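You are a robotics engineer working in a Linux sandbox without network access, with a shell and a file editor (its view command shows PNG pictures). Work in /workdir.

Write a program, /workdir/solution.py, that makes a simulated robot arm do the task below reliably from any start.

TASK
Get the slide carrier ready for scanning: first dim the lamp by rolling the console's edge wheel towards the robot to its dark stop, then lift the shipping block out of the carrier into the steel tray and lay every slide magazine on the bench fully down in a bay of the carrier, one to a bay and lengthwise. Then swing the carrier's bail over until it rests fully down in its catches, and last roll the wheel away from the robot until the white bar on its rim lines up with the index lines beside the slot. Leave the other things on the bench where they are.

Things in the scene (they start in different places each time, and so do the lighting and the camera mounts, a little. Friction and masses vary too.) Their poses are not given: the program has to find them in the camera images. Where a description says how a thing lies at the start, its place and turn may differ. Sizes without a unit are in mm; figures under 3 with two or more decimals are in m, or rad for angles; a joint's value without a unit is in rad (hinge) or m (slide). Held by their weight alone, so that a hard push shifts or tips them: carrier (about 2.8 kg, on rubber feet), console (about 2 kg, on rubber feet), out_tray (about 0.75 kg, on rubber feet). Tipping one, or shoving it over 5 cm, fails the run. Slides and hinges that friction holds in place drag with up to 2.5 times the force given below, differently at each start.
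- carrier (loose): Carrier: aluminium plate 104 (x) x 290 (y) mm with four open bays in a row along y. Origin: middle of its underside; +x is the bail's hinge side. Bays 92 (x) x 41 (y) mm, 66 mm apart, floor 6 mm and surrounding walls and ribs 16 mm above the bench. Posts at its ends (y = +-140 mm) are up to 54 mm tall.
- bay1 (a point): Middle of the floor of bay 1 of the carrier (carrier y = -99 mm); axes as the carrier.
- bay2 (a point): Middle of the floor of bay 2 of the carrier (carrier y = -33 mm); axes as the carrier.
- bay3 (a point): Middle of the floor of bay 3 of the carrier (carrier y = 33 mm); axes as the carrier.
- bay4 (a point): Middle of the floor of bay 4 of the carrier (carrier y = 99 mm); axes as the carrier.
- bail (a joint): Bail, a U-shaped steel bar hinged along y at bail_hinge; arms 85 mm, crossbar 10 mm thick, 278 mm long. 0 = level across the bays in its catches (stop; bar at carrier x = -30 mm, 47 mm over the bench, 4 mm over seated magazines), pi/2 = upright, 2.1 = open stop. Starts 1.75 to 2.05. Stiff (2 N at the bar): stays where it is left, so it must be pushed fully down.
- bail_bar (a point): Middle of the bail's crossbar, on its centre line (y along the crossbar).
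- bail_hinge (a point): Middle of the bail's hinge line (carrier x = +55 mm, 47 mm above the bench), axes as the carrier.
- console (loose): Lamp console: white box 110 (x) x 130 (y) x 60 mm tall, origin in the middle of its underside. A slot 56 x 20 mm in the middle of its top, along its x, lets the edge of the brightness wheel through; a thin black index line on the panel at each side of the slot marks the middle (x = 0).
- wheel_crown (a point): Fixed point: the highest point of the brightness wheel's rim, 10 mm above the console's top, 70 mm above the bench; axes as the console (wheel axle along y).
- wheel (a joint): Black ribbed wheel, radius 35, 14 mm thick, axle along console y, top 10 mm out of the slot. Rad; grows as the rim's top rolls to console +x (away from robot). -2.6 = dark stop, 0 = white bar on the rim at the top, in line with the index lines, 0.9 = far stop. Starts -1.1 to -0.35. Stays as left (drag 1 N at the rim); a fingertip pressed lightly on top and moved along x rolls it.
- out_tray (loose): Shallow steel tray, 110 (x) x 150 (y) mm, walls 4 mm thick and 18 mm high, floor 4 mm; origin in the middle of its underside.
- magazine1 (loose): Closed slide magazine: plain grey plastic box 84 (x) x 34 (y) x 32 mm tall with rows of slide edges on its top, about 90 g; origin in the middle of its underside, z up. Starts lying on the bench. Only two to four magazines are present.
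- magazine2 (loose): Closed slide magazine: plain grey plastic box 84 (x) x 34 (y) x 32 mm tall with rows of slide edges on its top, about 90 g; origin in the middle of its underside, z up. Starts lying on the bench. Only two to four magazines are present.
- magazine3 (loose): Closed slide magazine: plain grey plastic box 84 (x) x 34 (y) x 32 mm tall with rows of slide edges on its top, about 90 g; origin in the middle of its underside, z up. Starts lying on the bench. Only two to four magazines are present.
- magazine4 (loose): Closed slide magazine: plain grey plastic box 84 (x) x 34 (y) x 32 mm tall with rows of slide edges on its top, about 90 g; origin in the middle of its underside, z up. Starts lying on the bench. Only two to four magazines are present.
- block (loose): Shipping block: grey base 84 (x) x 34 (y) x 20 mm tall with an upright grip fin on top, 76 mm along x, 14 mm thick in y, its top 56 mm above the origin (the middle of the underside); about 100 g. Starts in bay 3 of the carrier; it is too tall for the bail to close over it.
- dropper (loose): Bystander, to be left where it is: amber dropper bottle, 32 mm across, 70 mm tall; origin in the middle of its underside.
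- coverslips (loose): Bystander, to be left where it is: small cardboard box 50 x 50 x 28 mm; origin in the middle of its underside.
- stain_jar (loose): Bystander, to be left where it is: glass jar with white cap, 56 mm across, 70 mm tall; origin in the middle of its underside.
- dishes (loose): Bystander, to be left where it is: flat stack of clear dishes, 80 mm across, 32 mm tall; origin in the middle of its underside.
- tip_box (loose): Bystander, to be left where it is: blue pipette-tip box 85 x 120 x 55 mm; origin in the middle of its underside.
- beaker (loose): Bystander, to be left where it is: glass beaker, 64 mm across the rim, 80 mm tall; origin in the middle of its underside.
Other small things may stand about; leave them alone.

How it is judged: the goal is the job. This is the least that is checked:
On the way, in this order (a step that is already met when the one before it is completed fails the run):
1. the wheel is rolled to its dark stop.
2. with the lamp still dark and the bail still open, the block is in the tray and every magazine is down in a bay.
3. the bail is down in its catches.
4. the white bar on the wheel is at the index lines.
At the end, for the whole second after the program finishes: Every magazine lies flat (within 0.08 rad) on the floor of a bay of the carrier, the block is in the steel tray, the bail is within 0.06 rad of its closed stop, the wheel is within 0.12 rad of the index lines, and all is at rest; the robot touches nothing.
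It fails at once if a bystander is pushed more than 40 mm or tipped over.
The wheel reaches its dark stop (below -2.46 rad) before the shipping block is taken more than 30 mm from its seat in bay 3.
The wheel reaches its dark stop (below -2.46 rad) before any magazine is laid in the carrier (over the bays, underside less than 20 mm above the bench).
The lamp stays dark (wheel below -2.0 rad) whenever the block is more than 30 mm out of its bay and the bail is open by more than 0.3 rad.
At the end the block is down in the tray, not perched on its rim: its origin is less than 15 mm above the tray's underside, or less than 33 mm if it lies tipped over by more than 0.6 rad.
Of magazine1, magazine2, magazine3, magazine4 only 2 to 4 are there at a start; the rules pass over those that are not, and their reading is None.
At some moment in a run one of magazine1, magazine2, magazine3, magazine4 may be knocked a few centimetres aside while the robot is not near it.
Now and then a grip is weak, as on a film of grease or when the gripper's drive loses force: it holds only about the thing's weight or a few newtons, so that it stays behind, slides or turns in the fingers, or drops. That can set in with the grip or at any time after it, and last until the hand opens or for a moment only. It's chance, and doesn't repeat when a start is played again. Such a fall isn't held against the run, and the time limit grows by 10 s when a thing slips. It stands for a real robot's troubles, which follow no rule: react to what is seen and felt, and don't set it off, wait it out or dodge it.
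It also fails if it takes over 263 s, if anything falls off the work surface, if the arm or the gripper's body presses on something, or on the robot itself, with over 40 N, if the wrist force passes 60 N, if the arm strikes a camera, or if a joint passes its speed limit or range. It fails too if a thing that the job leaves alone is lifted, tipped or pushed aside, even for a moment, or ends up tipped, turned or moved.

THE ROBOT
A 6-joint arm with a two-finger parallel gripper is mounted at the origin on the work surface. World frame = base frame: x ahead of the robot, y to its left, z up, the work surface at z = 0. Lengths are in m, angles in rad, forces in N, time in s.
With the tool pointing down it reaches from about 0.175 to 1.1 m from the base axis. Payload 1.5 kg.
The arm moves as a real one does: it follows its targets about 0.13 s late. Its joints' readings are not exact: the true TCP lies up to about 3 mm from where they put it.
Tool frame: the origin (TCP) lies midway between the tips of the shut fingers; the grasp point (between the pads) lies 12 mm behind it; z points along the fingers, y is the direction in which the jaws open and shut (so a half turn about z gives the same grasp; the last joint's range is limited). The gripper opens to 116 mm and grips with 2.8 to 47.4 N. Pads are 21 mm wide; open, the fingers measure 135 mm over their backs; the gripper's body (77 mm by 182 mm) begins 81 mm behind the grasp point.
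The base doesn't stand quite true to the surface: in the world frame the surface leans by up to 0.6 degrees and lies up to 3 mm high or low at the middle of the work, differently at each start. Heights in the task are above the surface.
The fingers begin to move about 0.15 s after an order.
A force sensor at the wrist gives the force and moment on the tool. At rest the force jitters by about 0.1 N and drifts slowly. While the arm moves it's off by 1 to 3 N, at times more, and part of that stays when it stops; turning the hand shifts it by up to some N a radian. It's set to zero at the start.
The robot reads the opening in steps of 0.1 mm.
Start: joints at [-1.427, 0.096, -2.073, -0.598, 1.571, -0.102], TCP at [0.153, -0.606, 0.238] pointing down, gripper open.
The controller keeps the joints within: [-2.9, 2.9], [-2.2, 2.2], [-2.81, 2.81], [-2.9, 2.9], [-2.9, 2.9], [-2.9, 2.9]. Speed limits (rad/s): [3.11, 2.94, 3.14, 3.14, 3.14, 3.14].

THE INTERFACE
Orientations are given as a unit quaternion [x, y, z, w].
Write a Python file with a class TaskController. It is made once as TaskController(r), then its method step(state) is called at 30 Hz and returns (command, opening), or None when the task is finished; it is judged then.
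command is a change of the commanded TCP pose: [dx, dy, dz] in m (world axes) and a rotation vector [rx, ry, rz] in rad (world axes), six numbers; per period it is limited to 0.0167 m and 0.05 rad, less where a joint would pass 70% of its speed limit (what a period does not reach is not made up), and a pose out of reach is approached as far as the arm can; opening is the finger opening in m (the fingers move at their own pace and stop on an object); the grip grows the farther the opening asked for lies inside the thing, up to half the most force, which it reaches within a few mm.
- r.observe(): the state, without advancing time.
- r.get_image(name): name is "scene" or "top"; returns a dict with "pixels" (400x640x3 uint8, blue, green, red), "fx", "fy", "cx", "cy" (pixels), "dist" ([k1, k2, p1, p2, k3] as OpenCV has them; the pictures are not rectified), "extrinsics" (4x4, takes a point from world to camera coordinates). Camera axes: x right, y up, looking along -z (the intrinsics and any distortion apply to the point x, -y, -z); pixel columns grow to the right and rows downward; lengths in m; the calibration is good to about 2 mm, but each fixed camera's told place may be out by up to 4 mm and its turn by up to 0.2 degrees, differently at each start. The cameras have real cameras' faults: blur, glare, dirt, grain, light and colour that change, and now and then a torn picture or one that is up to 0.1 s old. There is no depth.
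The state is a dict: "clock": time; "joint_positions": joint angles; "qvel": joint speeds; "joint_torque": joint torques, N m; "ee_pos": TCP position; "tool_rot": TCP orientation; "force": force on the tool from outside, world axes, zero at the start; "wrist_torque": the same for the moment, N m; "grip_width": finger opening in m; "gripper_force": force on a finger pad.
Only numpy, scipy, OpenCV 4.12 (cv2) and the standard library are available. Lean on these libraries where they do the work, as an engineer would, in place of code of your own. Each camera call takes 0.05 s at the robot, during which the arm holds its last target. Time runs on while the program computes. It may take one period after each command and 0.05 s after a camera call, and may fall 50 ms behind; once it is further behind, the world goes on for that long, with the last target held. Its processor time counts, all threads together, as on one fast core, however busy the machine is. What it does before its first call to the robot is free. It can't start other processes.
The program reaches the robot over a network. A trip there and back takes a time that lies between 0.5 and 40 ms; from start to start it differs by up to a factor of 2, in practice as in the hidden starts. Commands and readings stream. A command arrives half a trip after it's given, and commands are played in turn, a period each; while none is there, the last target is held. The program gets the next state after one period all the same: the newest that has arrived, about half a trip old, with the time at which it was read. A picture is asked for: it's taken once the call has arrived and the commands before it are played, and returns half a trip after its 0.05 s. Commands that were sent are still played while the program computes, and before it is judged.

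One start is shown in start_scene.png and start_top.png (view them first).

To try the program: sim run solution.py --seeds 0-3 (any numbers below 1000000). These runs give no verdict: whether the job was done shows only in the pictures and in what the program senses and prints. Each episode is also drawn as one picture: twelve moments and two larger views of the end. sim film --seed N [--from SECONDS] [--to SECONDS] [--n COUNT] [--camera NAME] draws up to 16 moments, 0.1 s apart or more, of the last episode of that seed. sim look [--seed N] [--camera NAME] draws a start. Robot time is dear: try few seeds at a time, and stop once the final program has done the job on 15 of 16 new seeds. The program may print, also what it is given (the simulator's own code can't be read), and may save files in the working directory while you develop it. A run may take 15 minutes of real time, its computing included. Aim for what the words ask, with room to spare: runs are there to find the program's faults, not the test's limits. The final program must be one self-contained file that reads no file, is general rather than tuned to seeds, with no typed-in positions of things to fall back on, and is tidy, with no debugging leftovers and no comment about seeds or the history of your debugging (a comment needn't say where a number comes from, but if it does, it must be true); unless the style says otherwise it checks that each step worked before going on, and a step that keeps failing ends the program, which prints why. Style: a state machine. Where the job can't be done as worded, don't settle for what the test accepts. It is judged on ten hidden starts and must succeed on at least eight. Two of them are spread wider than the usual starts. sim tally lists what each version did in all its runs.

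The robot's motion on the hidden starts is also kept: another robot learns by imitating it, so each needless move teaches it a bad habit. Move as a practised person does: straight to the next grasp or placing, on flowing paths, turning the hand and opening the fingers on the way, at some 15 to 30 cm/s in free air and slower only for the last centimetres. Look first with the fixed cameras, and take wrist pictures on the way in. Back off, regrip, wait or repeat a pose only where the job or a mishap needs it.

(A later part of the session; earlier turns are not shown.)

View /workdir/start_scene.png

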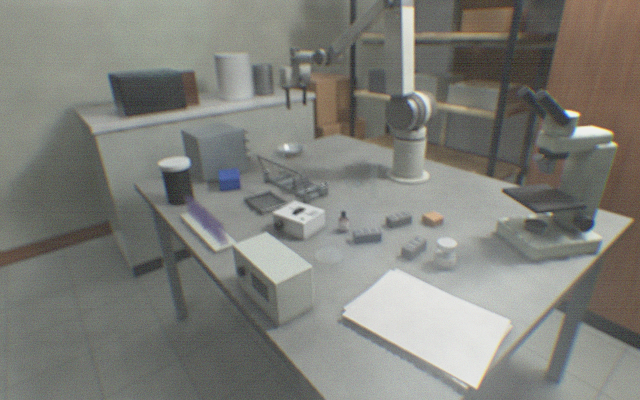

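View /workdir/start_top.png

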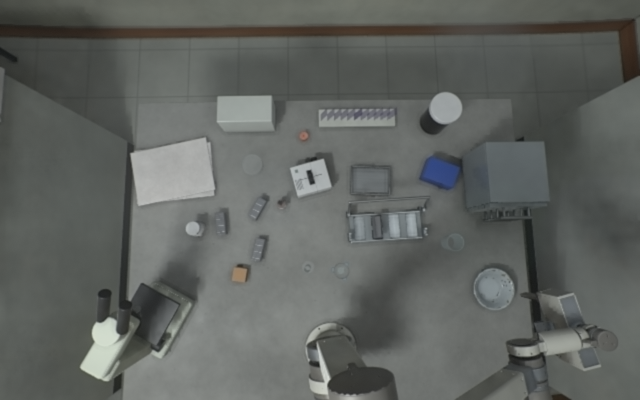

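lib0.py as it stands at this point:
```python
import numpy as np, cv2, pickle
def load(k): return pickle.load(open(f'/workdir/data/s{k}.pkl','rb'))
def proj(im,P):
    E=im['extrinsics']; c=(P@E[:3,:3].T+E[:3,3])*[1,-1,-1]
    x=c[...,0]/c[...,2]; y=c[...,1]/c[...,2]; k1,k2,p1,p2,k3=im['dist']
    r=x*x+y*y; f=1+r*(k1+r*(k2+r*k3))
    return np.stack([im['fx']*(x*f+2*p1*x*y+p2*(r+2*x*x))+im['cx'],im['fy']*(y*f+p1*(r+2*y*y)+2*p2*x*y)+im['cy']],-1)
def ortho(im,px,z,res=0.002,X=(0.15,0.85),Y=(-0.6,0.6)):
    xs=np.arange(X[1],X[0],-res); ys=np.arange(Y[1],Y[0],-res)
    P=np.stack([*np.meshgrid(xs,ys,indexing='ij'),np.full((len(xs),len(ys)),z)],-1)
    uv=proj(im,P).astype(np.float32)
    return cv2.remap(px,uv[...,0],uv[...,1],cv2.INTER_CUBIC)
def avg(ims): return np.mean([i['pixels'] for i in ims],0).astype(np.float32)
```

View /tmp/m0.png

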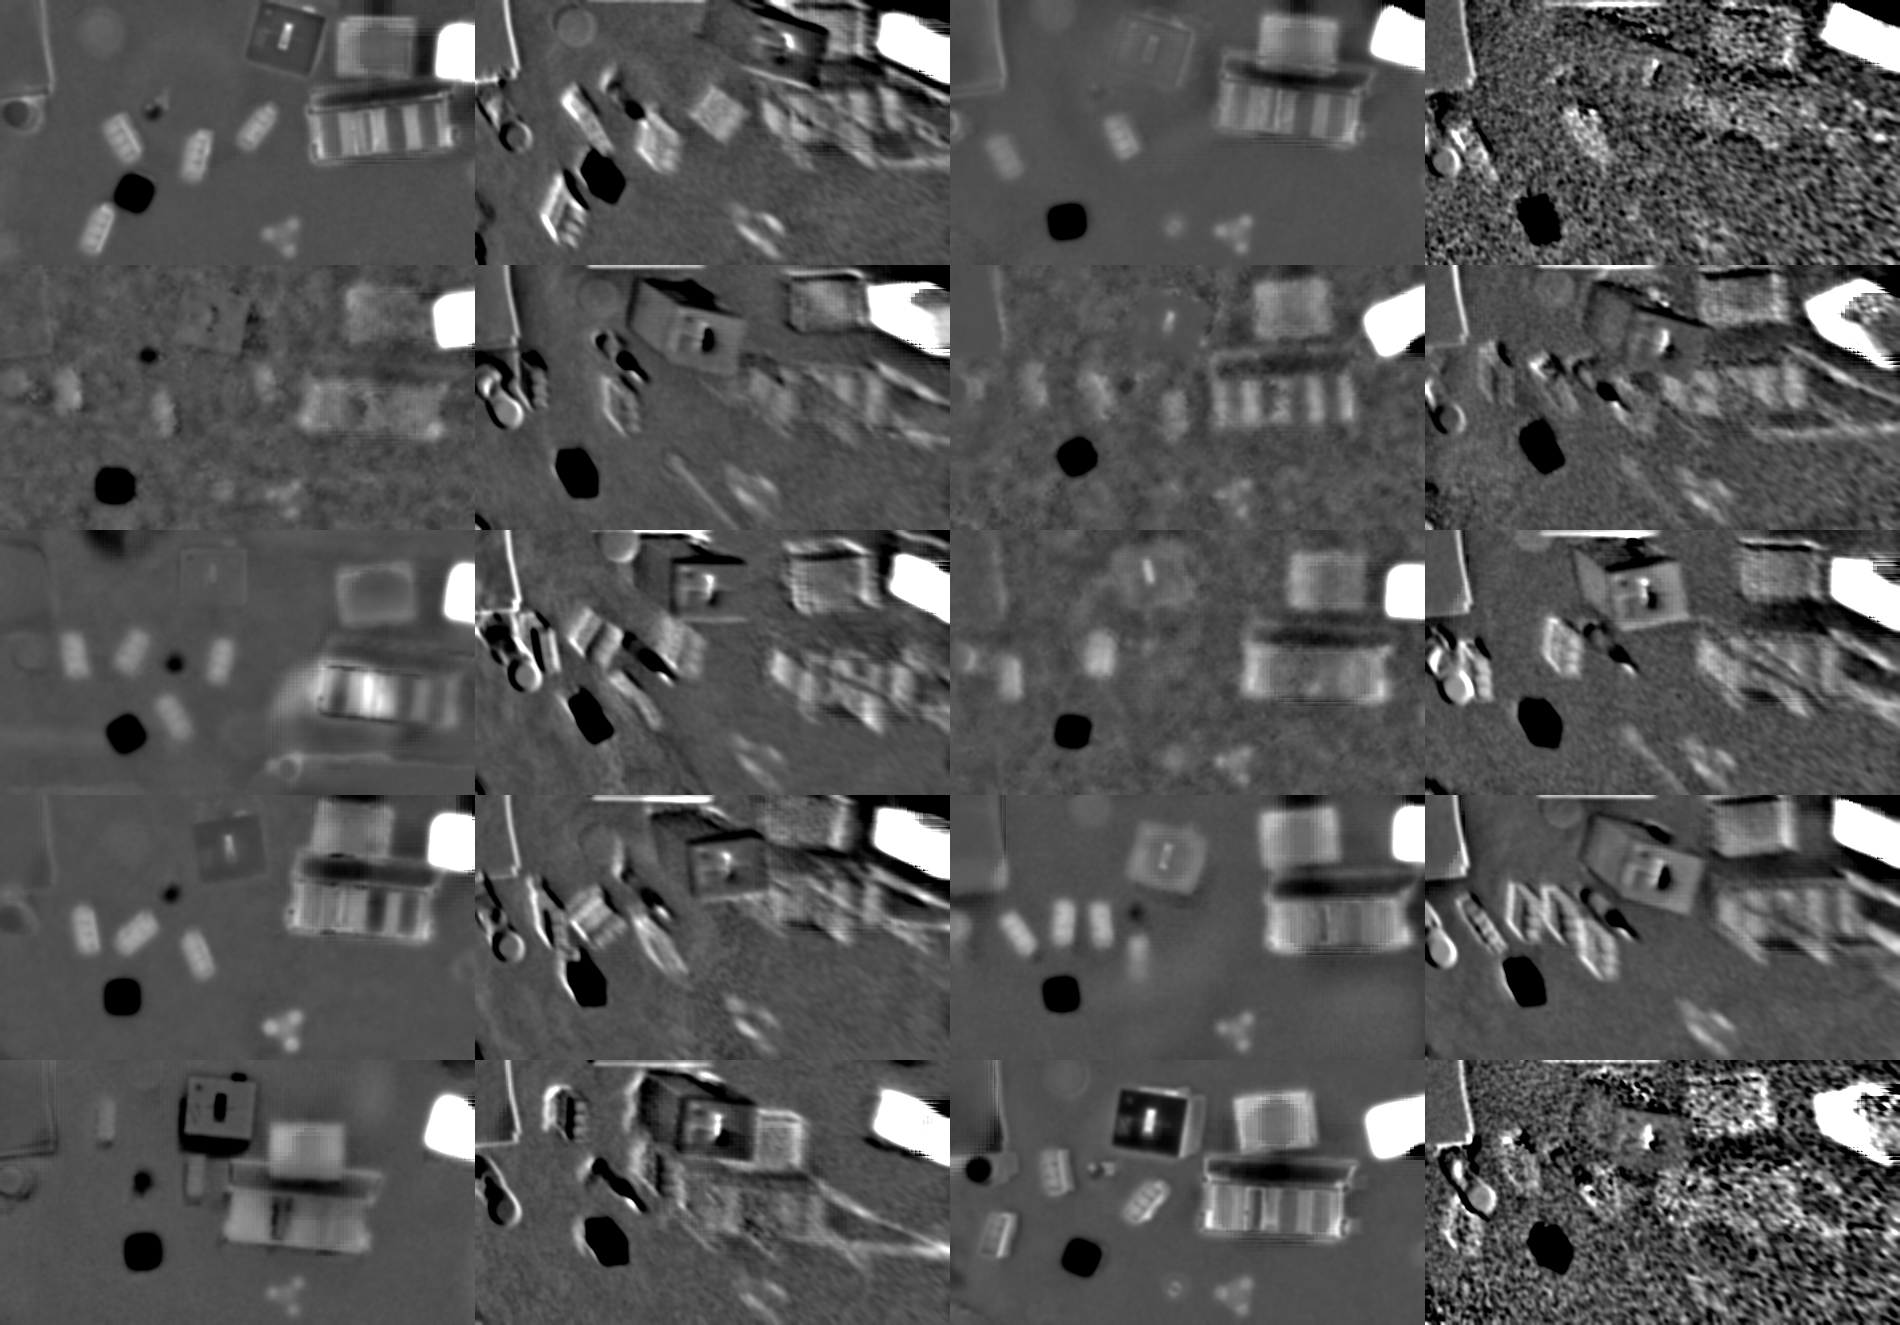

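```bash
cd /workdir; cat > t4.py <<'E'
from lib0 import *
for k in range(24):
    d=load(k)
    for n in('top','scene'):
        a=np.array([i['pixels'].mean(2) for i in d[n]],np.float32); a/=a.mean((1,2),keepdims=True); m=np.median(a,0)
        out=[]
        for f in a:
            sh=[cv2.phaseCorrelate(m[r:r+100],f[r:r+100])[0] for r in (0,100,200,300)]
            out.append(np.abs(sh).max())
        if max(out)>0.15: print(k,n,np.round(out,2))
E
python3 t4.py
cat > probe3.py <<'E'
import numpy as np, cv2, pickle, time, os
from scipy.spatial.transform import Rotation as R
def down(yaw,tilt=0): return R.from_euler('z',yaw)*R.from_euler('y',tilt)*R.from_euler('x',np.pi)
class TaskController:
    def __init__(s, r):
        s.r=r; st=r.observe(); s.p=st['ee_pos'].copy(); s.q=R.from_quat(st['tool_rot']); s.log=[]; s.ims=[]; s.g=s.run(); s.w=0.116; s.tag=''
    def move(s,p,q,w,v=0.3,wait=10):
        p=np.array(p); p0=s.p.copy(); q0=s.q; rv=(q*q0.inv()).as_rotvec(); n=int(30*max(1.5*np.linalg.norm(p-p0)/v,1.5*np.linalg.norm(rv)/1.2,0.3)); s.w=w
        for i in range(1,n+1):
            u=i/n; u=u*u*(3-2*u); yield p0+(p-p0)*u, R.from_rotvec(rv*u)*q0
        for i in range(wait): yield p,q
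    def snap(s): s.ims.append((s.st,s.r.get_image('top'),s.r.get_image('scene')))
    def run(s):
        c=np.array([.641,.084,0]); yaw=-.266; ex=np.array([np.cos(yaw),np.sin(yaw),0]); q=down(yaw)
        yield from s.move(c+[0,0,.12],q,0.0,wait=0)
        yield from s.move(c+.008*ex+[0,0,.08],q,0.0); s.snap()
        f0=s.st['force'].copy(); s.tag='down'
        while (s.st['force']-f0)[2]<2: yield s.p-[0,0,.008/30],q
        s.tag='hold'
        for i in range(25): yield s.p,q
        s.tag='back'; z=s.st['ee_pos'][2]
        for i in range(10): yield s.p+[0,0,.003/30],q
        for i in range(10): yield s.p,q
        for k in range(3):
          s.tag='press'
          for i in range(25): yield s.p+[0,0,np.clip(((s.st['force']-f0)[2]-7)*.002,-.01,.01)/30],q
          s.tag='roll'
          for i in range(75):
            F=s.st['force']-f0
            if F@ex>9: break
            yield s.p-ex*.015/30+[0,0,np.clip((F[2]-7)*.002,-.01,.01)/30],q
          s.tag='up'
          yield from s.move(s.p+[0,0,.012],q,0.0,wait=0)
          if k<2:
            yield from s.move(np.r_[(c+.018*ex)[:2],z+.004],q,0.0,wait=4)
            s.tag='down'
            while (s.st['force']-f0)[2]<2: yield s.p-[0,0,.008/30],q
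        yield from s.move(c+[-.05,-.15,.2],down(0),0.0); s.snap()
    def step(s,st):
        s.st=st
        s.log.append(dict(st,cp=s.p.copy(),cq=s.q.as_quat(),w=s.w,tag=s.tag))
        try: p,q=next(s.g)
        except StopIteration:
            pickle.dump((s.log,s.ims),open('logs/p3.pkl','wb')); return None
        c=np.r_[p-s.p,(q*s.q.inv()).as_rotvec()]; s.p=p; s.q=q
        return c,s.w
E
sim run probe3.py --seeds 10; python3 -c "
from lib0 import *
log,ims=pickle.load(open('logs/p3.pkl','rb'))
np.set_printoptions(precision=2,suppress=True,linewidth=200)
yaw=-.266;c,s=np.cos(yaw),np.sin(yaw);M=np.array([[c,s,0],[-s,c,0],[0,0,1]]);o=np.array([.641,.084,0])
for l in [l for l in log if l['tag']][::3]: print('%.2f'%l['clock'],l['tag'],M@(l['cp']-o)*1000,M@(l['ee_pos']-o)*1000,M@l['force'],M@l['wrist_torque'])
"
```

```text
seed 10: ran (24.38 s)
  peaks (forces smoothed over 0.04 s; joint_speed as a share of its limit): {'wrist_N': 13.51, 'joint_speed': 0.25}
seed 10 drawn, picture: /workdir/pics/film_26_10.png
1 run
5.01 down [ 8.   -0.   79.73] [ 6.9   1.05 78.78] [-0.18 -0.34 -0.1 ] [ 0.02 -0.01  0.  ]
5.11 down [ 8.   -0.   78.93] [ 7.49  0.43 79.28] [ 0.12 -0.44 -0.22] [ 0.02 -0.01  0.  ]
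5.21 down [ 8.   -0.   78.13] [ 8.14  0.01 79.63] [-0.23 -0.14 -0.16] [ 0.01 -0.01  0.01]
5.31 down [ 8.   -0.   77.33] [ 8.63 -0.16 79.92] [-0.05 -0.31 -0.02] [ 0.02 -0.01  0.  ]
5.41 down [ 8.   -0.   76.53] [ 9.09 -0.16 80.19] [-0.02 -0.02 -0.21] [ 0.01 -0.    0.01]
5.51 down [ 8.   -0.   75.73] [ 9.54 -0.05 80.55] [ 0.12 -0.04 -0.03] [ 0.02  0.   -0.01]
5.61 down [ 8.   -0.   74.93] [ 9.8   0.03 80.33] [-0.   -0.1   0.31] [ 0.01 -0.02  0.01]
5.71 down [ 8.   -0.   74.13] [ 9.54 -0.04 78.6 ] [ 0.28 -0.17  0.12] [ 0.02 -0.01 -0.  ]
5.81 down [ 8.   -0.   73.33] [ 9.29 -0.12 76.78] [-0.01 -0.28 -0.09] [ 0.02 -0.01  0.01]
5.91 down [ 8.   -0.   72.53] [ 9.16 -0.19 75.37] [-0.08  0.06 -0.04] [ 0.03 -0.01 -0.  ]
6.01 down [ 8.   -0.   71.73] [ 9.17 -0.18 74.39] [-0.05 -0.01 -0.12] [ 0.   -0.01  0.01]
6.11 down [ 8.   -0.   70.93] [ 9.2  -0.15 73.55] [ 0.04 -0.32 -0.16] [ 0.03 -0.01  0.02]
6.21 down [ 8.   -0.   70.13] [ 9.26 -0.16 72.77] [ 0.07 -0.24 -0.16] [ 0.    0.   -0.01]
6.31 down [ 8.   -0.   69.33] [ 9.32 -0.11 71.97] [ 0.09 -0.32 -0.19] [ 0.02 -0.    0.02]
6.41 down [ 8.   -0.   68.53] [ 9.37 -0.1  71.21] [ 0.04 -0.13  0.06] [ 0.01  0.   -0.  ]
6.51 down [ 8.   -0.   67.73] [ 9.42 -0.1  70.43] [ 0.13 -0.15 -0.  ] [ 0.01 -0.01  0.01]
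6.61 down [ 8.   -0.   66.93] [ 9.47 -0.07 69.68] [-0.15 -0.25  0.5 ] [0.02 0.02 0.  ]
6.71 hold [ 8.   -0.   66.67] [ 9.99 -0.02 69.44] [-1.13 -1.35  6.21] [-0.23  0.36  0.02]
6.81 hold [ 8.   -0.   66.67] [10.27  0.01 69.39] [-1.25 -1.58  7.31] [-0.3   0.35  0.01]
6.91 hold [ 8.   -0.   66.67] [10.28  0.02 69.38] [-1.28 -1.65  7.13] [-0.28  0.32  0.02]
7.01 hold [ 8.   -0.   66.67] [10.27  0.03 69.39] [-1.14 -1.57  7.16] [-0.28  0.33  0.02]
7.11 hold [ 8.   -0.   66.67] [10.27  0.   69.37] [-1.32 -1.6   7.02] [-0.29  0.35  0.01]
7.21 hold [ 8.   -0.   66.67] [10.3   0.02 69.41] [-1.2  -1.73  7.08] [-0.28  0.33  0.03]
7.31 hold [ 8.   -0.   66.67] [10.31  0.02 69.43] [-1.19 -1.63  7.08] [-0.29  0.33  0.01]
7.41 hold [ 8.   -0.   66.67] [10.29  0.01 69.39] [-1.25 -1.77  7.14] [-0.28  0.33  0.01]
7.51 back [ 8.   -0.   66.77] [10.29 -0.02 69.38] [-1.23 -1.69  7.21] [-0.29  0.33  0.02]
7.61 back [ 8.   -0.   67.07] [10.28 -0.   69.38] [-1.26 -1.65  7.08] [-0.29  0.35  0.02]
7.71 back [ 8.   -0.   67.37] [10.28 -0.   69.39] [-1.31 -1.64  7.14] [-0.29  0.33  0.01]
7.81 back [ 8.   -0.   67.67] [10.27 -0.   69.37] [-1.25 -1.5   7.12] [-0.27  0.33  0.02]
7.91 back [ 8.   -0.   67.67] [10.26 -0.01 69.36] [-1.22 -1.6   7.16] [-0.3   0.33  0.03]
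8.01 back [ 8.   -0.   67.67] [10.27  0.02 69.39] [-1.32 -1.64  7.12] [-0.29  0.35  0.03]
8.11 back [ 8.   -0.   67.67] [10.23  0.02 69.34] [-1.31 -1.58  7.16] [-0.29  0.34  0.03]
8.21 press [ 8.   -0.   67.67] [10.3  -0.   69.38] [-1.24 -1.59  7.02] [-0.3   0.33  0.01]
8.31 press [ 8.   -0.   67.68] [10.27  0.   69.36] [-1.2  -1.68  7.28] [-0.29  0.34  0.03]
8.41 press [ 8.   -0.   67.69] [10.27  0.02 69.38] [-1.3  -1.65  7.07] [-0.28  0.32  0.02]
8.51 press [ 8.   -0.   67.71] [10.28  0.02 69.39] [-1.15 -1.56  7.06] [-0.29  0.32  0.02]
8.61 press [ 8.   -0.   67.71] [10.3   0.01 69.4 ] [-1.14 -1.61  7.19] [-0.29  0.33  0.01]
8.71 press [ 8.   -0.   67.73] [10.3  -0.   69.38] [-1.14 -1.49  7.01] [-0.28  0.33  0.02]
8.81 press [ 8.   -0.   67.73] [10.28  0.01 69.39] [-1.25 -1.66  7.1 ] [-0.28  0.33  0.02]
8.91 press [ 8.   -0.   67.74] [10.32  0.02 69.4 ] [-1.24 -1.75  7.18] [-0.29  0.33  0.02]
9.01 roll [ 7.5   0.   67.76] [10.29  0.02 69.4 ] [-1.23 -1.53  7.13] [-0.27  0.34  0.02]
9.11 roll [ 6.    0.   67.79] [10.2  -0.03 69.34] [ 1.55 -0.9   9.01] [-0.13 -0.26  0.02]
9.21 roll [ 4.5   0.   68.24] [10.11 -0.05 69.31] [ 2.57 -0.6  11.22] [-0.04 -0.47  0.01]
9.31 roll [ 3.    0.   69.19] [ 9.51 -0.16 69.31] [ 2.67  1.13 11.95] [ 0.35 -0.5   0.01]
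9.41 roll [ 1.5   0.   69.83] [ 7.8 -0.4 69.5] [1.9  5.19 7.44] [ 1.27 -0.37 -0.02]
9.51 roll [ 0.    0.   69.71] [ 5.78 -0.85 69.58] [1.89 6.03 6.08] [ 1.42 -0.34 -0.03]
9.61 roll [-1.5   0.   69.59] [ 4.12 -1.05 69.53] [1.8  7.78 7.38] [ 1.76 -0.36 -0.03]
9.71 roll [-3.   0.  69.7] [ 2.88 -1.38 69.55] [1.84 7.15 7.  ] [ 1.69 -0.36 -0.03]
9.81 roll [-4.5   0.   69.74] [ 1.54 -1.78 69.52] [1.72 7.34 7.44] [ 1.72 -0.39 -0.  ]
9.91 roll [-6.   0.  69.8] [ 0.14 -2.2  69.53] [2.08 7.47 7.03] [ 1.77 -0.38 -0.02]
10.01 roll [-7.5   0.   69.79] [-1.29 -2.63 69.51] [1.44 7.81 6.94] [ 1.74 -0.38  0.01]
10.11 roll [-9.    0.   69.74] [-2.76 -2.75 69.51] [1.65 6.32 7.1 ] [ 1.55 -0.42  0.02]
10.21 roll [-10.5    0.    69.78] [-4.25 -2.7  69.52] [1.86 6.01 7.31] [ 1.42 -0.43  0.02]
10.31 roll [-12.     0.    69.83] [-5.76 -2.71 69.52] [1.87 5.97 7.06] [ 1.4  -0.44  0.02]
10.41 roll [-13.5    0.    69.82] [-7.3  -2.77 69.52] [2.22 6.11 6.86] [ 1.4  -0.44  0.04]
10.51 roll [-15.     0.    69.78] [-8.83 -2.75 69.52] [1.89 5.53 6.91] [ 1.36 -0.45  0.04]
10.61 roll [-16.5    0.    69.75] [-10.36  -2.79  69.45] [1.79 5.43 7.03] [ 1.3  -0.41  0.05]
10.71 roll [-18.     0.    69.74] [-11.94  -2.8   69.39] [1.46 5.17 7.1 ] [ 1.29 -0.38  0.06]
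10.81 roll [-19.5    0.    69.76] [-13.58  -2.87  69.22] [1.47 5.31 7.2 ] [ 1.28 -0.3   0.06]
10.91 roll [-21.     0.    69.68] [-15.35  -2.92  69.02] [1.03 5.51 6.27] [ 1.27 -0.27  0.07]
11.01 roll [-22.5    0.    69.07] [-17.87  -3.8   68.07] [1.67 1.57 2.68] [ 0.38 -0.32  0.02]
11.11 roll [-24.     0.    68.11] [-20.86  -3.54  67.61] [ 1.28 -0.03  2.3 ] [ 0.07 -0.31 -0.  ]
11.21 roll [-25.5    0.    67.13] [-23.59  -2.74  67.13] [ 0.59 -0.37  0.85] [-0.07 -0.12  0.02]
11.31 roll [-27.     0.    66.13] [-25.6   -1.87  66.62] [ 0.26 -0.48  0.23] [-0.01 -0.03  0.  ]
11.41 roll [-28.5    0.    65.13] [-27.21  -1.22  66.02] [-0.04 -0.16  0.02] [ 0.01 -0.01  0.01]
11.51 up [-29.5    0.    64.87] [-28.47  -0.79  65.49] [ 0.23 -0.12  0.01] [ 0.02 -0.    0.01]
11.61 up [-29.5    0.    69.47] [-29.63  -0.7   65.2 ] [ 0.19 -0.2  -0.4 ] [0.01 0.01 0.02]
11.71 up [-29.5    0.    74.95] [-28.67  -0.32  69.08] [ 0.14 -0.29  0.03] [ 0.02 -0.03 -0.  ]
11.81 up [-27.87   0.    76.36] [-29.18  -0.48  74.38] [-0.08 -0.28 -0.07] [ 0.03 -0.    0.02]
11.91 up [-9.69  0.   75.18] [-29.53  -0.6   76.75] [-0.77 -0.45 -0.68] [0.   0.06 0.02]
12.01 up [12.01  0.   73.78] [-20.23   1.33  77.28] [-0.93  0.03 -0.63] [ 0.02  0.11 -0.01]
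12.11 up [18.   0.  73.4] [ 1.6   3.09 77.49] [ 0.97  0.15 -0.01] [ 0.02 -0.07  0.  ]
12.21 up [18.   0.  73.4] [15.48  3.26 77.01] [ 1.74 -0.53  0.19] [ 0.03 -0.12  0.01]
12.31 down [18.   0.  72.6] [16.91  1.88 75.49] [-0.04 -0.59 -0.49] [0.02 0.   0.01]
12.41 down [18.   0.  71.8] [17.08  0.94 74.94] [ 0.08 -0.32  0.26] [ 0.01 -0.01  0.01]
12.51 down [18.  0. 71.] [16.92  0.1  73.51] [-0.09 -0.61  0.21] [ 0.01 -0.    0.01]
12.61 down [18.   0.  70.2] [16.54 -0.53 71.66] [ 0.04 -0.05 -0.06] [ 0.02 -0.01  0.01]
12.71 down [18.   0.  69.4] [16.13 -0.86 70.11] [ 0.25 -0.14  0.16] [0.01 0.   0.  ]
12.81 down [18.   0.  68.6] [16.51 -0.94 69.31] [ 0.34 -0.12  0.16] [ 0.01 -0.01 -0.  ]
12.91 down [18.   0.  67.8] [16.87 -0.84 68.69] [ 0.31 -0.23  0.42] [0.   0.02 0.01]
13.01 down [18.  0. 67.] [17.18 -0.81 68.12] [-0.65 -0.3   1.95] [-0.04  0.2   0.  ]
13.11 press [18.    0.   66.13] [17.63 -0.68 67.75] [-1.17 -0.79  2.86] [-0.11  0.28  0.01]
13.21 press [18.   0.  65.3] [18.35 -0.48 67.43] [-0.99 -1.11  3.49] [-0.19  0.25  0.02]
13.31 press [18.    0.   64.67] [18.77 -0.33 66.9 ] [-0.38 -1.35  4.72] [-0.25  0.16  0.02]
13.41 press [18.    0.   64.25] [19.09 -0.26 66.48] [-0.03 -1.62  5.86] [-0.27  0.08  0.02]
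13.51 press [18.    0.   64.02] [19.35 -0.22 66.21] [ 0.13 -1.94  6.28] [-0.37  0.04  0.03]
13.61 press [18.    0.   63.88] [19.55 -0.15 66.12] [ 0.26 -2.18  6.49] [-0.41  0.01  0.01]
13.71 press [18.    0.   63.79] [19.69 -0.17 66.07] [ 0.45 -2.34  6.69] [-0.44  0.    0.03]
13.81 press [18.    0.   63.71] [19.73 -0.12 66.02] [ 0.35 -2.48  6.71] [-0.45 -0.01  0.01]
13.91 roll [17.5   0.   63.65] [19.78 -0.1  66.01] [ 0.6  -2.42  7.03] [-0.48 -0.03  0.03]
14.01 roll [16.   0.  63.6] [19.83 -0.1  66.02] [ 0.11 -2.62  6.38] [-0.5   0.    0.03]
14.11 roll [14.5  0.  63.4] [19.99 -0.05 66.14] [-0.01 -2.46  5.51] [-0.46  0.07  0.03]
14.21 roll [13.  0. 63.] [20.2   0.02 66.29] [-0.11 -2.18  4.46] [-0.42  0.1   0.04]
14.31 roll [11.5   0.   62.68] [19.77 -0.12 66.  ] [ 3.3  -0.93  7.37] [-0.19 -0.67 -0.01]
14.41 roll [10.    0.   62.84] [19.44 -0.21 65.82] [ 4.76 -0.32  9.43] [-0.01 -1.04  0.  ]
14.51 roll [ 8.5   0.   63.28] [18.61 -0.34 66.04] [4.75 0.74 9.19] [ 0.21 -0.98 -0.  ]
14.61 roll [ 7.    0.   63.72] [17.27 -0.49 66.51] [4.44 1.92 9.  ] [ 0.49 -0.88 -0.01]
14.71 roll [ 5.5   0.   64.09] [15.78 -0.73 66.9 ] [3.96 2.88 8.95] [ 0.71 -0.77 -0.04]
14.81 roll [ 4.    0.   64.47] [14.28 -0.99 67.23] [3.35 3.65 8.62] [ 0.85 -0.68 -0.03]
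14.91 roll [ 2.5   0.   64.81] [12.98 -1.31 67.66] [ 4.11  3.6  13.11] [ 0.81 -0.8   0.  ]
15.01 roll [ 1.    0.   65.77] [12.63 -1.38 68.99] [ 3.56  3.33 10.37] [ 0.82 -0.67 -0.02]
15.11 roll [-0.5   0.   66.29] [10.74 -1.51 69.27] [3.11 4.41 9.32] [ 1.04 -0.51 -0.02]
15.21 roll [-2.    0.   66.66] [ 8.71 -1.46 69.49] [2.1  4.24 8.27] [ 1.01 -0.41 -0.02]
15.31 roll [-3.5   0.   66.85] [ 6.78 -1.5  69.54] [1.75 4.57 7.67] [ 1.08 -0.35 -0.03]
15.41 roll [-5.  0. 67.] [ 4.92 -1.48 69.51] [1.91 4.91 8.08] [ 1.13 -0.35 -0.02]
15.51 roll [-6.5   0.   67.17] [ 3.21 -1.49 69.51] [2.03 4.8  7.69] [ 1.11 -0.36 -0.  ]
15.61 roll [-8.    0.   67.29] [ 1.48 -1.53 69.51] [2.04 4.5  7.92] [ 1.12 -0.38 -0.  ]
15.71 roll [-9.5  0.  67.4] [-0.13 -1.53 69.57] [1.72 4.53 7.06] [ 1.1  -0.39  0.01]
15.81 roll [-11.     0.    67.37] [-1.74 -1.53 69.56] [2.11 4.54 6.55] [ 1.12 -0.41  0.02]
15.91 roll [-12.5    0.    67.37] [-3.24 -1.74 69.52] [2.13 2.91 7.23] [ 0.79 -0.43  0.03]
16.01 roll [-14.     0.    67.41] [-4.71 -1.74 69.5 ] [2.04 3.12 7.41] [ 0.81 -0.43  0.03]
16.11 roll [-15.5    0.    67.47] [-6.24 -1.78 69.5 ] [2.26 2.9  6.83] [ 0.79 -0.44  0.03]
16.21 roll [-17.     0.    67.42] [-7.8  -1.82 69.48] [2.24 3.09 6.82] [ 0.77 -0.44  0.03]
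16.31 roll [-18.5    0.    67.39] [-9.3  -1.78 69.46] [1.65 3.05 6.78] [ 0.74 -0.45  0.02]
16.41 up [-19.5    0.    67.76] [-10.81  -1.8   69.42] [1.61 2.89 6.93] [ 0.7  -0.41  0.04]
16.51 up [-19.5    0.    72.35] [-12.23  -1.93  69.52] [1.54 2.07 2.27] [ 0.46 -0.34  0.02]
16.61 up [-19.5    0.    77.83] [-14.75  -2.61  70.89] [-0.04  0.03 -0.11] [ 0.01 -0.01  0.  ]
16.71 up [-18.21   0.    79.14] [-17.12  -2.34  75.75] [-0.27 -0.09  0.3 ] [0.02 0.   0.01]
16.81 up [-3.86  0.   76.87] [-17.41  -1.56  79.47] [-0.15  0.27  0.94] [ 0.03 -0.   -0.01]
16.91 up [13.27  0.   74.15] [-12.41  -0.14  78.48] [-0.99 -0.29  0.43] [0.02 0.09 0.01]
17.01 up [18.   0.  73.4] [ 4.19  2.61 77.12] [ 0.68  0.34 -0.4 ] [ 0.04 -0.05  0.  ]
17.11 up [18.   0.  73.4] [15.68  2.87 75.68] [ 0.97  0.14 -0.14] [ 0.02 -0.1   0.02]
17.21 down [18.   0.  72.6] [17.17  1.63 74.55] [-0.11  0.08 -0.31] [ 0.02  0.   -0.  ]
17.31 down [18.   0.  71.8] [17.48  0.83 74.54] [-0.11 -0.28  0.16] [ 0.02 -0.02 -0.  ]
17.41 down [18.  0. 71.] [17.38  0.18 73.5 ] [ 0.2  -0.22  0.44] [ 0.01 -0.02  0.01]
17.51 down [18.   0.  70.2] [17.02 -0.37 71.85] [ 0.29  0.03 -0.19] [ 0.02 -0.   -0.  ]
17.61 down [18.   0.  69.4] [16.7  -0.72 70.39] [-0.3  -0.49 -0.47] [0.01 0.01 0.01]
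17.71 down [18.   0.  68.6] [17.29 -0.65 69.86] [ 0.12 -0.34  0.01] [ 0.02 -0.03 -0.01]
17.81 down [18.   0.  67.8] [17.57 -0.61 69.2 ] [ 0.17 -0.31  0.1 ] [ 0.02 -0.02  0.01]
17.91 down [18.  0. 67.] [17.81 -0.58 68.56] [ 0.31 -0.43 -0.09] [ 0.02 -0.01  0.01]
18.01 down [18.   0.  66.2] [18.07 -0.47 67.99] [-0.47 -0.43  1.87] [-0.02  0.15  0.01]
18.11 press [18.    0.   65.34] [18.33 -0.43 67.47] [-0.99 -0.72  3.29] [-0.06  0.23  0.02]
18.21 press [18.   0.  64.7] [18.59 -0.38 66.88] [-0.15 -0.87  4.86] [-0.11  0.14  0.01]
18.31 press [18.    0.   64.36] [18.82 -0.29 66.4 ] [-0.03 -0.75  6.28] [-0.1   0.05  0.02]
18.41 press [18.    0.   64.27] [19.09 -0.33 66.2 ] [ 0.45 -0.8   7.06] [-0.11 -0.02  0.02]
18.51 press [18.    0.   64.28] [19.15 -0.29 66.14] [ 0.4  -0.95  7.18] [-0.13 -0.01  0.02]
18.61 press [18.    0.   64.29] [19.15 -0.32 66.13] [ 0.49 -1.02  7.28] [-0.14 -0.01  0.02]
18.71 press [18.    0.   64.32] [19.15 -0.31 66.14] [ 0.37 -0.94  7.17] [-0.13 -0.03  0.03]
18.81 press [18.    0.   64.34] [19.14 -0.3  66.13] [ 0.41 -0.95  7.22] [-0.13 -0.01 -0.  ]
18.91 roll [17.5   0.   64.36] [19.16 -0.28 66.15] [ 0.41 -0.95  7.25] [-0.13 -0.02  0.01]
19.01 roll [16.    0.   64.38] [19.14 -0.3  66.12] [ 0.51 -1.05  7.11] [-0.12 -0.02  0.02]
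19.11 roll [14.5   0.   64.33] [19.27 -0.26 66.22] [-0.08 -1.24  5.85] [-0.2   0.06  0.03]
19.21 roll [13.    0.   64.03] [19.45 -0.23 66.33] [-0.38 -1.35  4.94] [-0.21  0.09  0.  ]
19.31 roll [11.5   0.   63.69] [19.28 -0.27 66.25] [ 1.59 -1.08  6.44] [-0.11 -0.28  0.01]
19.41 roll [10.    0.   63.68] [19.02 -0.35 66.09] [ 4.21 -0.35  8.2 ] [ 0.01 -0.84  0.  ]
19.51 roll [ 8.5  0.  63.9] [18.39 -0.51 66.21] [4.42 0.67 8.28] [ 0.26 -0.88 -0.02]
19.61 roll [ 7.    0.   64.14] [17.24 -0.76 66.6 ] [3.99 2.35 8.16] [ 0.65 -0.8  -0.02]
19.71 roll [ 5.5   0.   64.37] [15.96 -1.09 66.95] [3.78 3.96 8.32] [ 0.89 -0.74 -0.03]
19.81 roll [ 4.   0.  64.6] [14.63 -1.43 67.23] [3.36 4.68 8.73] [ 1.11 -0.66 -0.04]
19.91 roll [ 2.5   0.   64.93] [13.27 -1.79 67.47] [3.24 5.35 8.33] [ 1.3  -0.6  -0.05]
20.01 roll [ 1.   0.  65.6] [12.92 -1.95 68.67] [ 3.96  2.82 13.17] [ 0.9  -0.79 -0.02]
20.11 roll [-0.5   0.   66.24] [11.49 -2.14 69.22] [2.88 5.63 8.76] [ 1.33 -0.55 -0.03]
20.21 roll [-2.    0.   66.57] [ 9.45 -2.1  69.44] [2.33 4.96 8.82] [ 1.2  -0.44 -0.03]
20.31 roll [-3.5   0.   66.91] [ 7.57 -2.09 69.55] [1.98 5.54 8.2 ] [ 1.24 -0.39 -0.03]
20.41 roll [-5.    0.   67.08] [ 5.69 -2.1  69.57] [1.87 5.52 7.63] [ 1.31 -0.34 -0.02]
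20.51 roll [-6.5   0.   67.22] [ 3.9  -2.11 69.53] [2.13 5.33 8.04] [ 1.27 -0.36  0.  ]
20.61 roll [-8.    0.   67.41] [ 2.15 -2.15 69.52] [2.12 5.29 7.99] [ 1.32 -0.37 -0.  ]
20.71 roll [-9.5   0.   67.46] [ 0.49 -2.15 69.52] [2.14 5.41 6.48] [ 1.29 -0.37 -0.01]
20.81 roll [-11.     0.    67.19] [-0.83 -2.5  69.56] [5.12 1.39 4.71] [ 0.44 -1.08 -0.01]
20.91 roll [-12.5    0.    66.74] [-1.89 -2.83 69.57] [5.66 1.26 5.08] [ 0.4  -1.23 -0.01]
21.01 roll [-14.     0.    66.41] [-2.79 -3.1  69.5 ] [6.39 1.32 5.86] [ 0.43 -1.37 -0.02]
21.11 roll [-15.5    0.    66.23] [-3.78 -3.21 69.51] [7.12 0.16 6.69] [ 0.16 -1.54 -0.04]
21.21 roll [-17.     0.    66.14] [-5.   -3.26 69.49] [ 7.39 -0.33  6.64] [ 0.09 -1.62 -0.03]
21.31 roll [-18.5    0.    66.04] [-6.4  -3.28 69.45] [ 7.44 -0.23  6.61] [ 0.07 -1.67 -0.03]
21.41 up [-19.5    0.    66.41] [-7.77 -3.29 69.47] [ 7.15 -0.33  7.09] [ 0.03 -1.64 -0.03]
21.51 up [-19.5   0.   71. ] [-9.28 -3.29 69.53] [ 4.41 -0.29  3.37] [ 0.05 -0.91 -0.02]
21.61 up [-19.5    0.    76.48] [-13.28  -3.76  69.8 ] [-0.39 -0.01 -0.78] [0.01 0.02 0.  ]
21.71 up [-19.46  -0.55  78.42] [-16.78  -3.18  73.98] [ 0.01 -0.14 -0.77] [0.02 0.01 0.02]
21.81 up [-18.95  -8.18  84.32] [-17.21  -2.31  79.1 ] [ 0.47 -0.35 -0.48] [ 0.02 -0.03 -0.01]
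21.91 up [-17.93 -23.15  95.89] [-19.08  -4.55  83.46] [ 0.04  0.29 -0.46] [0.11 0.01 0.01]
22.01 up [-16.56 -43.37 111.51] [-19.63 -15.99  92.56] [ 0.4  -0.04 -1.07] [ 0.08 -0.    0.01]
22.11 up [-14.98 -66.73 129.57] [-18.35 -34.48 107.07] [-0.2  -0.23 -0.07] [ 0.07 -0.    0.01]
22.21 up [-13.33 -91.14 148.43] [-16.4  -57.06 124.92] [ 0.39  0.07 -0.47] [ 0.03 -0.01  0.01]
22.31 up [ -11.75 -114.5   166.48] [-14.3  -81.32 144.11] [ 0.64 -0.03  0.68] [ 0.01 -0.01 -0.  ]
22.41 up [ -10.38 -134.71  182.11] [ -12.59 -105.09  162.65] [-0.16 -0.26  0.34] [ 0.01 -0.02  0.02]
22.51 up [  -9.36 -149.69  193.68] [ -12.71 -126.53  177.69] [ 0.95 -0.74  0.11] [-0.01 -0.01  0.01]
22.61 up [  -8.85 -157.32  199.57] [ -13.9  -143.3   188.26] [-0.6  -1.01 -0.24] [-0.03  0.    0.  ]
22.71 up [  -8.81 -157.87  200.  ] [ -13.58 -153.18  195.35] [ 0.26 -1.21  0.08] [-0.04  0.02  0.03]
22.81 up [  -8.81 -157.87  200.  ] [ -11.87 -156.14  198.38] [ 0.16 -0.34 -0.02] [ 0.01 -0.03  0.01]
22.91 up [  -8.81 -157.87  200.  ] [ -10.66 -156.56  199.59] [ 0.12 -0.23 -0.07] [ 0.02 -0.01  0.01]
```

```bash
cd /workdir; cat > ik.py <<'E'
from lib0 import *
from scipy.spatial.transform import Rotation as R
import sys
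def ik(p,q):
    z=R.from_quat(q).apply([0,0,1]); w=p-.2413*z
    r=np.sqrt(w[0]**2+w[1]**2-.0639**2); q1=np.arctan2(w[1],w[0])-np.arctan2(.0639,r)
    zl=R.from_euler('z',-q1).apply(z); c=np.arctan2(-zl[2],zl[0])
    u,v=r-.1685*np.sin(c),w[2]-.287-.1685*np.cos(c)
    d=np.arccos((u*u+v*v-.4728**2-.4937**2)/(2*.4728*.4937)); a=np.arctan2(u,v)-np.arctan2(.4937*np.sin(d),.4728+.4937*np.cos(d))
    return np.array([q1,a,-d,c-a-d])
if __name__=='__main__':
  np.set_printoptions(precision=1,suppress=True,linewidth=200)
  log,ims=pickle.load(open('logs/p3.pkl','rb'))
  C=np.array([ik(l['cp'],l['cq']) for l in log]); Q=np.array([l['joint_positions'][:4] for l in log])
  for i in list(range(4,125,8))+list(range(125,200,2))+list(range(262,300,3)): print('%.2f'%log[i]['clock'],log[i]['tag'],(C[i]-C[i-1])*30e3,(C[i-4]-Q[i])*1000,log[i]['qvel'][:4]*1000,log[i]['joint_torque'][:4])
E
python3 ik.py
```

```text
0.13  [ 35.8 -35.7 -50.5 -14.9] [0.  0.1 0.1 0. ] [ 0.7 -1.1 -1.1 -0.4] [  3.2 -24.8  19.4  -2.5]
0.40  [ 114.2 -107.  -150.3  -43.4] [ 1.9 -1.3 -5.4 -2. ] [  91.7  -95.  -134.9  -55.4] [ 13.2 -39.6   5.1  -4.1]
0.67  [ 194.3 -160.3 -221.7  -61.7] [-1.5  2.2  1.1  0.1] [ 166.6 -145.2 -201.4  -60. ] [ 12.8 -36.7   7.   -4.2]
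0.93  [ 281.1 -190.3 -259.9  -70. ] [-2.9  3.1  2.1  0.8] [ 245.8 -180.8 -249.9  -68.6] [ 13.6 -34.2   6.7  -4.2]
1.20  [ 376.3 -189.9 -262.3  -72.9] [-3.8  3.2  2.4  0.9] [ 337.1 -193.8 -265.3  -73. ] [ 14.4 -30.6   6.9  -4.2]
1.47  [ 475.5 -150.3 -228.6  -78.9] [-4.3  3.4  2.3  0.8] [ 434.6 -173.8 -247.4  -75.4] [ 15.1 -26.    7.3  -4.2]
1.73  [ 564.9  -65.7 -161.4  -96.3] [-4.7  3.3  2.1  0.8] [ 528.6 -107.  -194.7  -86.1] [ 15.5 -21.2   8.   -4.2]
2.00  [ 622.6   54.5  -68.4 -123.6] [-5.   3.1  1.8  1. ] [ 602.3    0.8 -110.2 -111.6] [ 15.2 -17.2   8.6  -4.2]
2.27  [ 629.6  178.9   36.5 -143.1] [-5.   9.9  1.4  1.2] [ 632.3  122.8   -8.6 -138.2] [14.1 14.3  8.9 -4.2]
2.53  [ 583.9  269.7  134.9 -135.4] [-4.7  9.4 10.6  0.5] [ 608.2  238.3   63.4 -137.8] [12.7 10.3 26.3 -4.4]
2.80  [501.9 309.1 209.7 -99.9] [-4.3  9.1 10.6  0.5] [ 538.4  298.9  181.6 -116.7] [11.5  6.6 23.3 -4.2]
3.07  [404.6 303.3 250.1 -53.6] [-3.8  9.  10.6  0.2] [444.7 310.3 236.7 -72.7] [10.5  1.7 23.  -4.1]
3.33  [306.9 266.1 252.4 -14.1] [-3.3  9.  10.8  0.1] [346.9 285.4 255.1 -30.2] [ 9.7 -3.  22.4 -4.1]
3.60  [214.6 207.7 217.3   9.3] [-2.6  7.1  7.8  0.1] [248.  265.1 281.9  -1.8] [ 8.9 -5.8 22.5 -4.1]
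3.87  [127.2 132.8 147.9  14.9] [-0.9  1.4  0.6  2.6] [159.1 174.6 187.6   2.2] [  8.6 -12.3  20.6  -2.7]
4.13  [40.  43.4 49.8  6.4] [0.2 1.3 0.4 4.5] [74.4 81.  94.7 40.2] [  7.8 -14.5  19.9  -0.7]
4.17  [28.7 31.3 35.9  4.6] [0.3 1.4 0.5 3.7] [64.5 69.4 80.8 27.9] [  7.7 -14.8  19.8  -0.8]
4.23  [5.8 6.3 7.3 1. ] [0.6 1.7 0.8 2.9] [41.5 45.2 52.5 13.9] [  7.5 -15.5  19.7  -0.7]
4.30  [ -10.   238.3    9.3 -228.9] [0.8 1.9 1.  2.5] [20.  27.1 26.7 -1.7] [  7.3 -11.5  19.6  -0.8]
4.37  [ -17.1  413.7   26.1 -387.6] [ 0.9 -0.5  0.7  2.7] [ 1.3 92.1 16.3  0.6] [ 7.4 14.  19.6 -4. ]
4.43  [ -17.   419.    38.7 -380.3] [ 0.5 -1.5  0.2  2. ] [  -0.1  271.    17.2 -312. ] [ 3.9 25.3 20.2 -4.9]
4.50  [  -9.8  246.3   28.4 -217.9] [-0.6  1.   0.2  1.6] [   1.3  397.4   25.  -351.4] [ 0.7  4.9 20.1 -3.9]
4.57  [0. 0. 0. 0.] [-1.7  2.9  0.9 -4.1] [   0.3  371.8   21.9 -257.2] [ -1.  -28.7  20.2  -4. ]
4.63  [0. 0. 0. 0.] [-2.5  3.3  2.1 -9.1] [   1.1  200.4    8.2 -125.8] [ -2.8 -48.2  20.8  -4.2]
4.70  [0. 0. 0. 0.] [-2.7 -1.1  2.2 -6. ] [ -0.7  37.5   3.3 -61.1] [ -4.6 -36.9  21.2  -4.3]
4.77  [0. 0. 0. 0.] [-2.7 -1.5  1.7 -2.5] [ -1.1   4.6  10.  -41.8] [ -6.5 -33.5  20.   -4. ]
4.83  [0. 0. 0. 0.] [-2.6 -1.5  0.9 -1. ] [-0.  -1.3  8.  -9.7] [ -8.6 -38.4  19.3  -4.1]
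5.01 down [  0.   15.8  -1.4 -17.1] [-2.2 -1.5  0.5 -0.1] [-11.2   0.3  -1.1  -4.9] [-10.5 -48.1  19.2  -4.1]
5.08 down [  0.   15.8  -1.3 -17.1] [-1.4 -1.2  0.5  0.2] [-12.4  -8.4   0.1 -10.2] [ -9.7 -44.7  19.   -4.2]
5.14 down [  0.   15.8  -1.3 -17.1] [-0.7 -0.3  0.5  0.7] [-10.9  -2.8  -0.1 -18.9] [ -9.5 -43.2  18.7  -4.1]
5.21 down [  0.   15.8  -1.3 -17.1] [-0.1  0.8  0.4  0.6] [ -7.8  -0.4   0.2 -11.8] [ -9.5 -40.6  18.4  -4.2]
5.28 down [  0.   15.8  -1.3 -17.1] [0.2 1.9 0.3 0.6] [ -3.8   1.9  -0.6 -17.6] [ -9.6 -36.6  18.1  -4.2]
5.34 down [  0.   15.8  -1.2 -17.1] [0.4 2.9 0.2 0.7] [ -1.6   1.2  -0.9 -22.9] [ -9.7 -31.6  17.7  -4.2]
5.41 down [  0.   15.9  -1.2 -17.1] [0.5 3.9 0.1 0.7] [  0.2  -0.1  -0.4 -17. ] [ -9.7 -25.6  17.3  -4.2]
5.47 down [  0.   15.9  -1.2 -17.1] [0.5 5.  0.  0.8] [  0.4  -0.1   0.  -17.7] [ -9.8 -18.4  16.8  -4.2]
5.54 down [  0.   15.9  -1.2 -17.1] [ 0.6  6.  -0.1  0.7] [ -0.1   1.6   1.  -17.1] [ -9.8 -10.8  16.3  -4.2]
5.61 down [  0.   15.9  -1.2 -17.1] [ 0.6  6.3 -0.1  0.9] [ -0.1  21.1  -0.7 -19.2] [ -9.8 -10.9  15.8  -4.1]
5.67 down [  0.   15.9  -1.1 -17.1] [ 0.6  5.4 -0.2  0.8] [  0.7  32.5   1.6 -15.5] [ -9.7 -12.9  15.2  -4.1]
5.74 down [  0.   15.9  -1.1 -17. ] [ 0.6  4.3 -0.3  0.8] [ -1.1  34.1   0.5 -18. ] [ -9.7 -14.5  14.6  -4.2]
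5.81 down [  0.   15.9  -1.1 -17. ] [ 0.5  3.2 -0.4  0.8] [ -1.3  28.1  -0.7 -18.6] [ -9.7 -15.1  14.   -4.2]
5.88 down [  0.   16.   -1.1 -17. ] [ 0.6  2.5 -0.4  0.8] [ -1.4  22.8   0.8 -18.2] [ -9.7 -15.1  13.3  -4.2]
5.94 down [  0.   16.   -1.1 -17. ] [ 0.6  2.  -0.5  0.8] [ -0.6  20.   -0.9 -16.8] [ -9.6 -14.9  12.6  -4.2]
6.01 down [  0.  16.  -1. -17.] [ 0.6  1.8 -0.6  0.8] [ -0.1  18.6   1.8 -16.8] [ -9.6 -14.7  11.9  -4.2]
6.08 down [  0.  16.  -1. -17.] [ 0.6  1.7 -0.6  0.8] [ -0.6  16.1   0.6 -18.1] [ -9.6 -14.6  11.2  -4.2]
6.14 down [  0.  16.  -1. -17.] [ 0.6  1.6 -0.8  0.8] [ -1.4  14.9   0.  -20. ] [ -9.6 -14.5  10.4  -4.2]
6.21 down [  0.  16.  -1. -17.] [ 0.6  1.6 -0.8  0.8] [  0.7  17.4  -0.6 -18.3] [ -9.5 -14.5   9.6  -4.2]
6.28 down [  0.  16.  -1. -17.] [ 0.6  1.6 -0.9  0.9] [  0.2  16.    0.4 -16.7] [ -9.5 -14.5   8.8  -4.2]
6.34 down [  0.   16.   -0.9 -17. ] [ 0.6  1.5 -0.9  0.9] [  0.2  16.5   0.2 -14.2] [ -9.5 -14.6   8.   -4.2]
6.41 down [  0.   16.1  -0.9 -17. ] [ 0.6  1.6 -1.   0.9] [  0.6  16.2  -0.5 -16.7] [ -9.5 -14.6   7.1  -4.2]
6.47 down [  0.   16.1  -0.9 -17. ] [ 0.6  1.5 -1.1  0.9] [ -1.1  16.5  -2.2 -20.6] [ -9.4 -14.6   6.2  -4.2]
6.54 down [  0.   16.1  -0.9 -17. ] [ 0.5  1.6 -1.1  0.9] [  0.5  16.6  -0.6 -17. ] [ -9.4 -14.6   5.3  -4.2]
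6.61 down [  0.   16.1  -0.8 -16.9] [ 0.6  1.6 -1.1  0.9] [  0.9  15.2  -0.8 -19.4] [ -9.4 -14.7   4.3  -4.2]
6.67 hold [0. 0. 0. 0.] [ 0.6  1.8 -1.3  1.6] [  1.4  10.7   0.5 -35.3] [ -9.4 -12.5   3.4  -3.7]
6.74 hold [0. 0. 0. 0.] [ 0.6  2.3 -1.4  2.2] [ -0.5   5.4  -0.3 -17.5] [ -9.3 -12.2   2.7  -3.4]
8.84 press [ 0.  -0.1  0.   0.1] [ 0.6  0.4 -1.3  4.8] [0.4 0.5 0.1 1.9] [ -9.4 -19.8   2.9  -2.5]
8.94 press [ 0.  -0.4  0.   0.4] [ 0.6  0.4 -1.3  4.8] [ 0.2  0.3 -0.9  2.5] [ -9.4 -19.9   2.9  -2.5]
9.04 roll [  6.7 -19.6 -33.2 -13.7] [ 0.6  0.4 -1.3  4.8] [ 0.  -0.4  0.9 -1.7] [ -9.  -21.3   2.2  -2.5]
9.14 roll [  6.7 -27.2 -32.8  -5.6] [ 0.8 -0.3 -1.8  5.4] [ -0.    0.9 -10.8 -30.1] [ -7.2 -29.   -0.1  -2.3]
9.24 roll [  6.7 -36.2 -32.2   3.9] [ 1.5 -2.2 -3.6  7.4] [  0.7  -2.4 -18.3 -33. ] [ -5.5 -39.5  -1.9  -1.3]
9.34 roll [  6.8 -39.2 -32.    7.2] [ 2.1 -3.5 -4.5  8. ] [  1.  -26.3 -32.    2.1] [ -3.7 -39.6  -2.1  -1.2]
9.44 roll [  6.8 -20.9 -33.  -12.1] [ 2.7 -4.2 -3.7  8.5] [  0.3 -30.  -41.7  -0.9] [ -2.1 -39.8  -0.   -1. ]
9.54 roll [  6.8 -15.4 -33.3 -17.9] [ 3.4 -4.7 -3.   8.6] [ -0.7 -23.4 -35.6   1.6] [ -0.3 -38.9   0.4  -1.3]
9.64 roll [  6.9 -20.7 -32.9 -12.3] [ 4.1 -4.4 -3.2  7. ] [  1.  -18.8 -27.6   1. ] [  1.4 -38.8  -0.7  -1.9]
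9.74 roll [  6.9 -19.1 -33.  -13.9] [ 4.8 -4.3 -3.6  6.6] [  0.5 -19.7 -32.6 -15.9] [  3.1 -39.6  -0.7  -1.9]
9.84 roll [  6.9 -20.9 -32.8 -11.9] [ 5.4 -4.4 -3.5  6.7] [  0.2 -21.  -34.3 -10.4] [  4.8 -39.2  -0.6  -1.9]
9.94 roll [  7.  -19.2 -32.9 -13.6] [ 6.1 -4.5 -3.4  6.6] [ -1.2 -22.5 -32.9 -11.4] [  6.5 -39.2  -0.5  -1.9]
10.04 roll [  7.  -18.9 -32.9 -14. ] [ 6.8 -4.5 -3.4  6.5] [  4.1 -19.7 -32.4 -13.1] [  7.3 -39.1  -0.4  -1.9]
```

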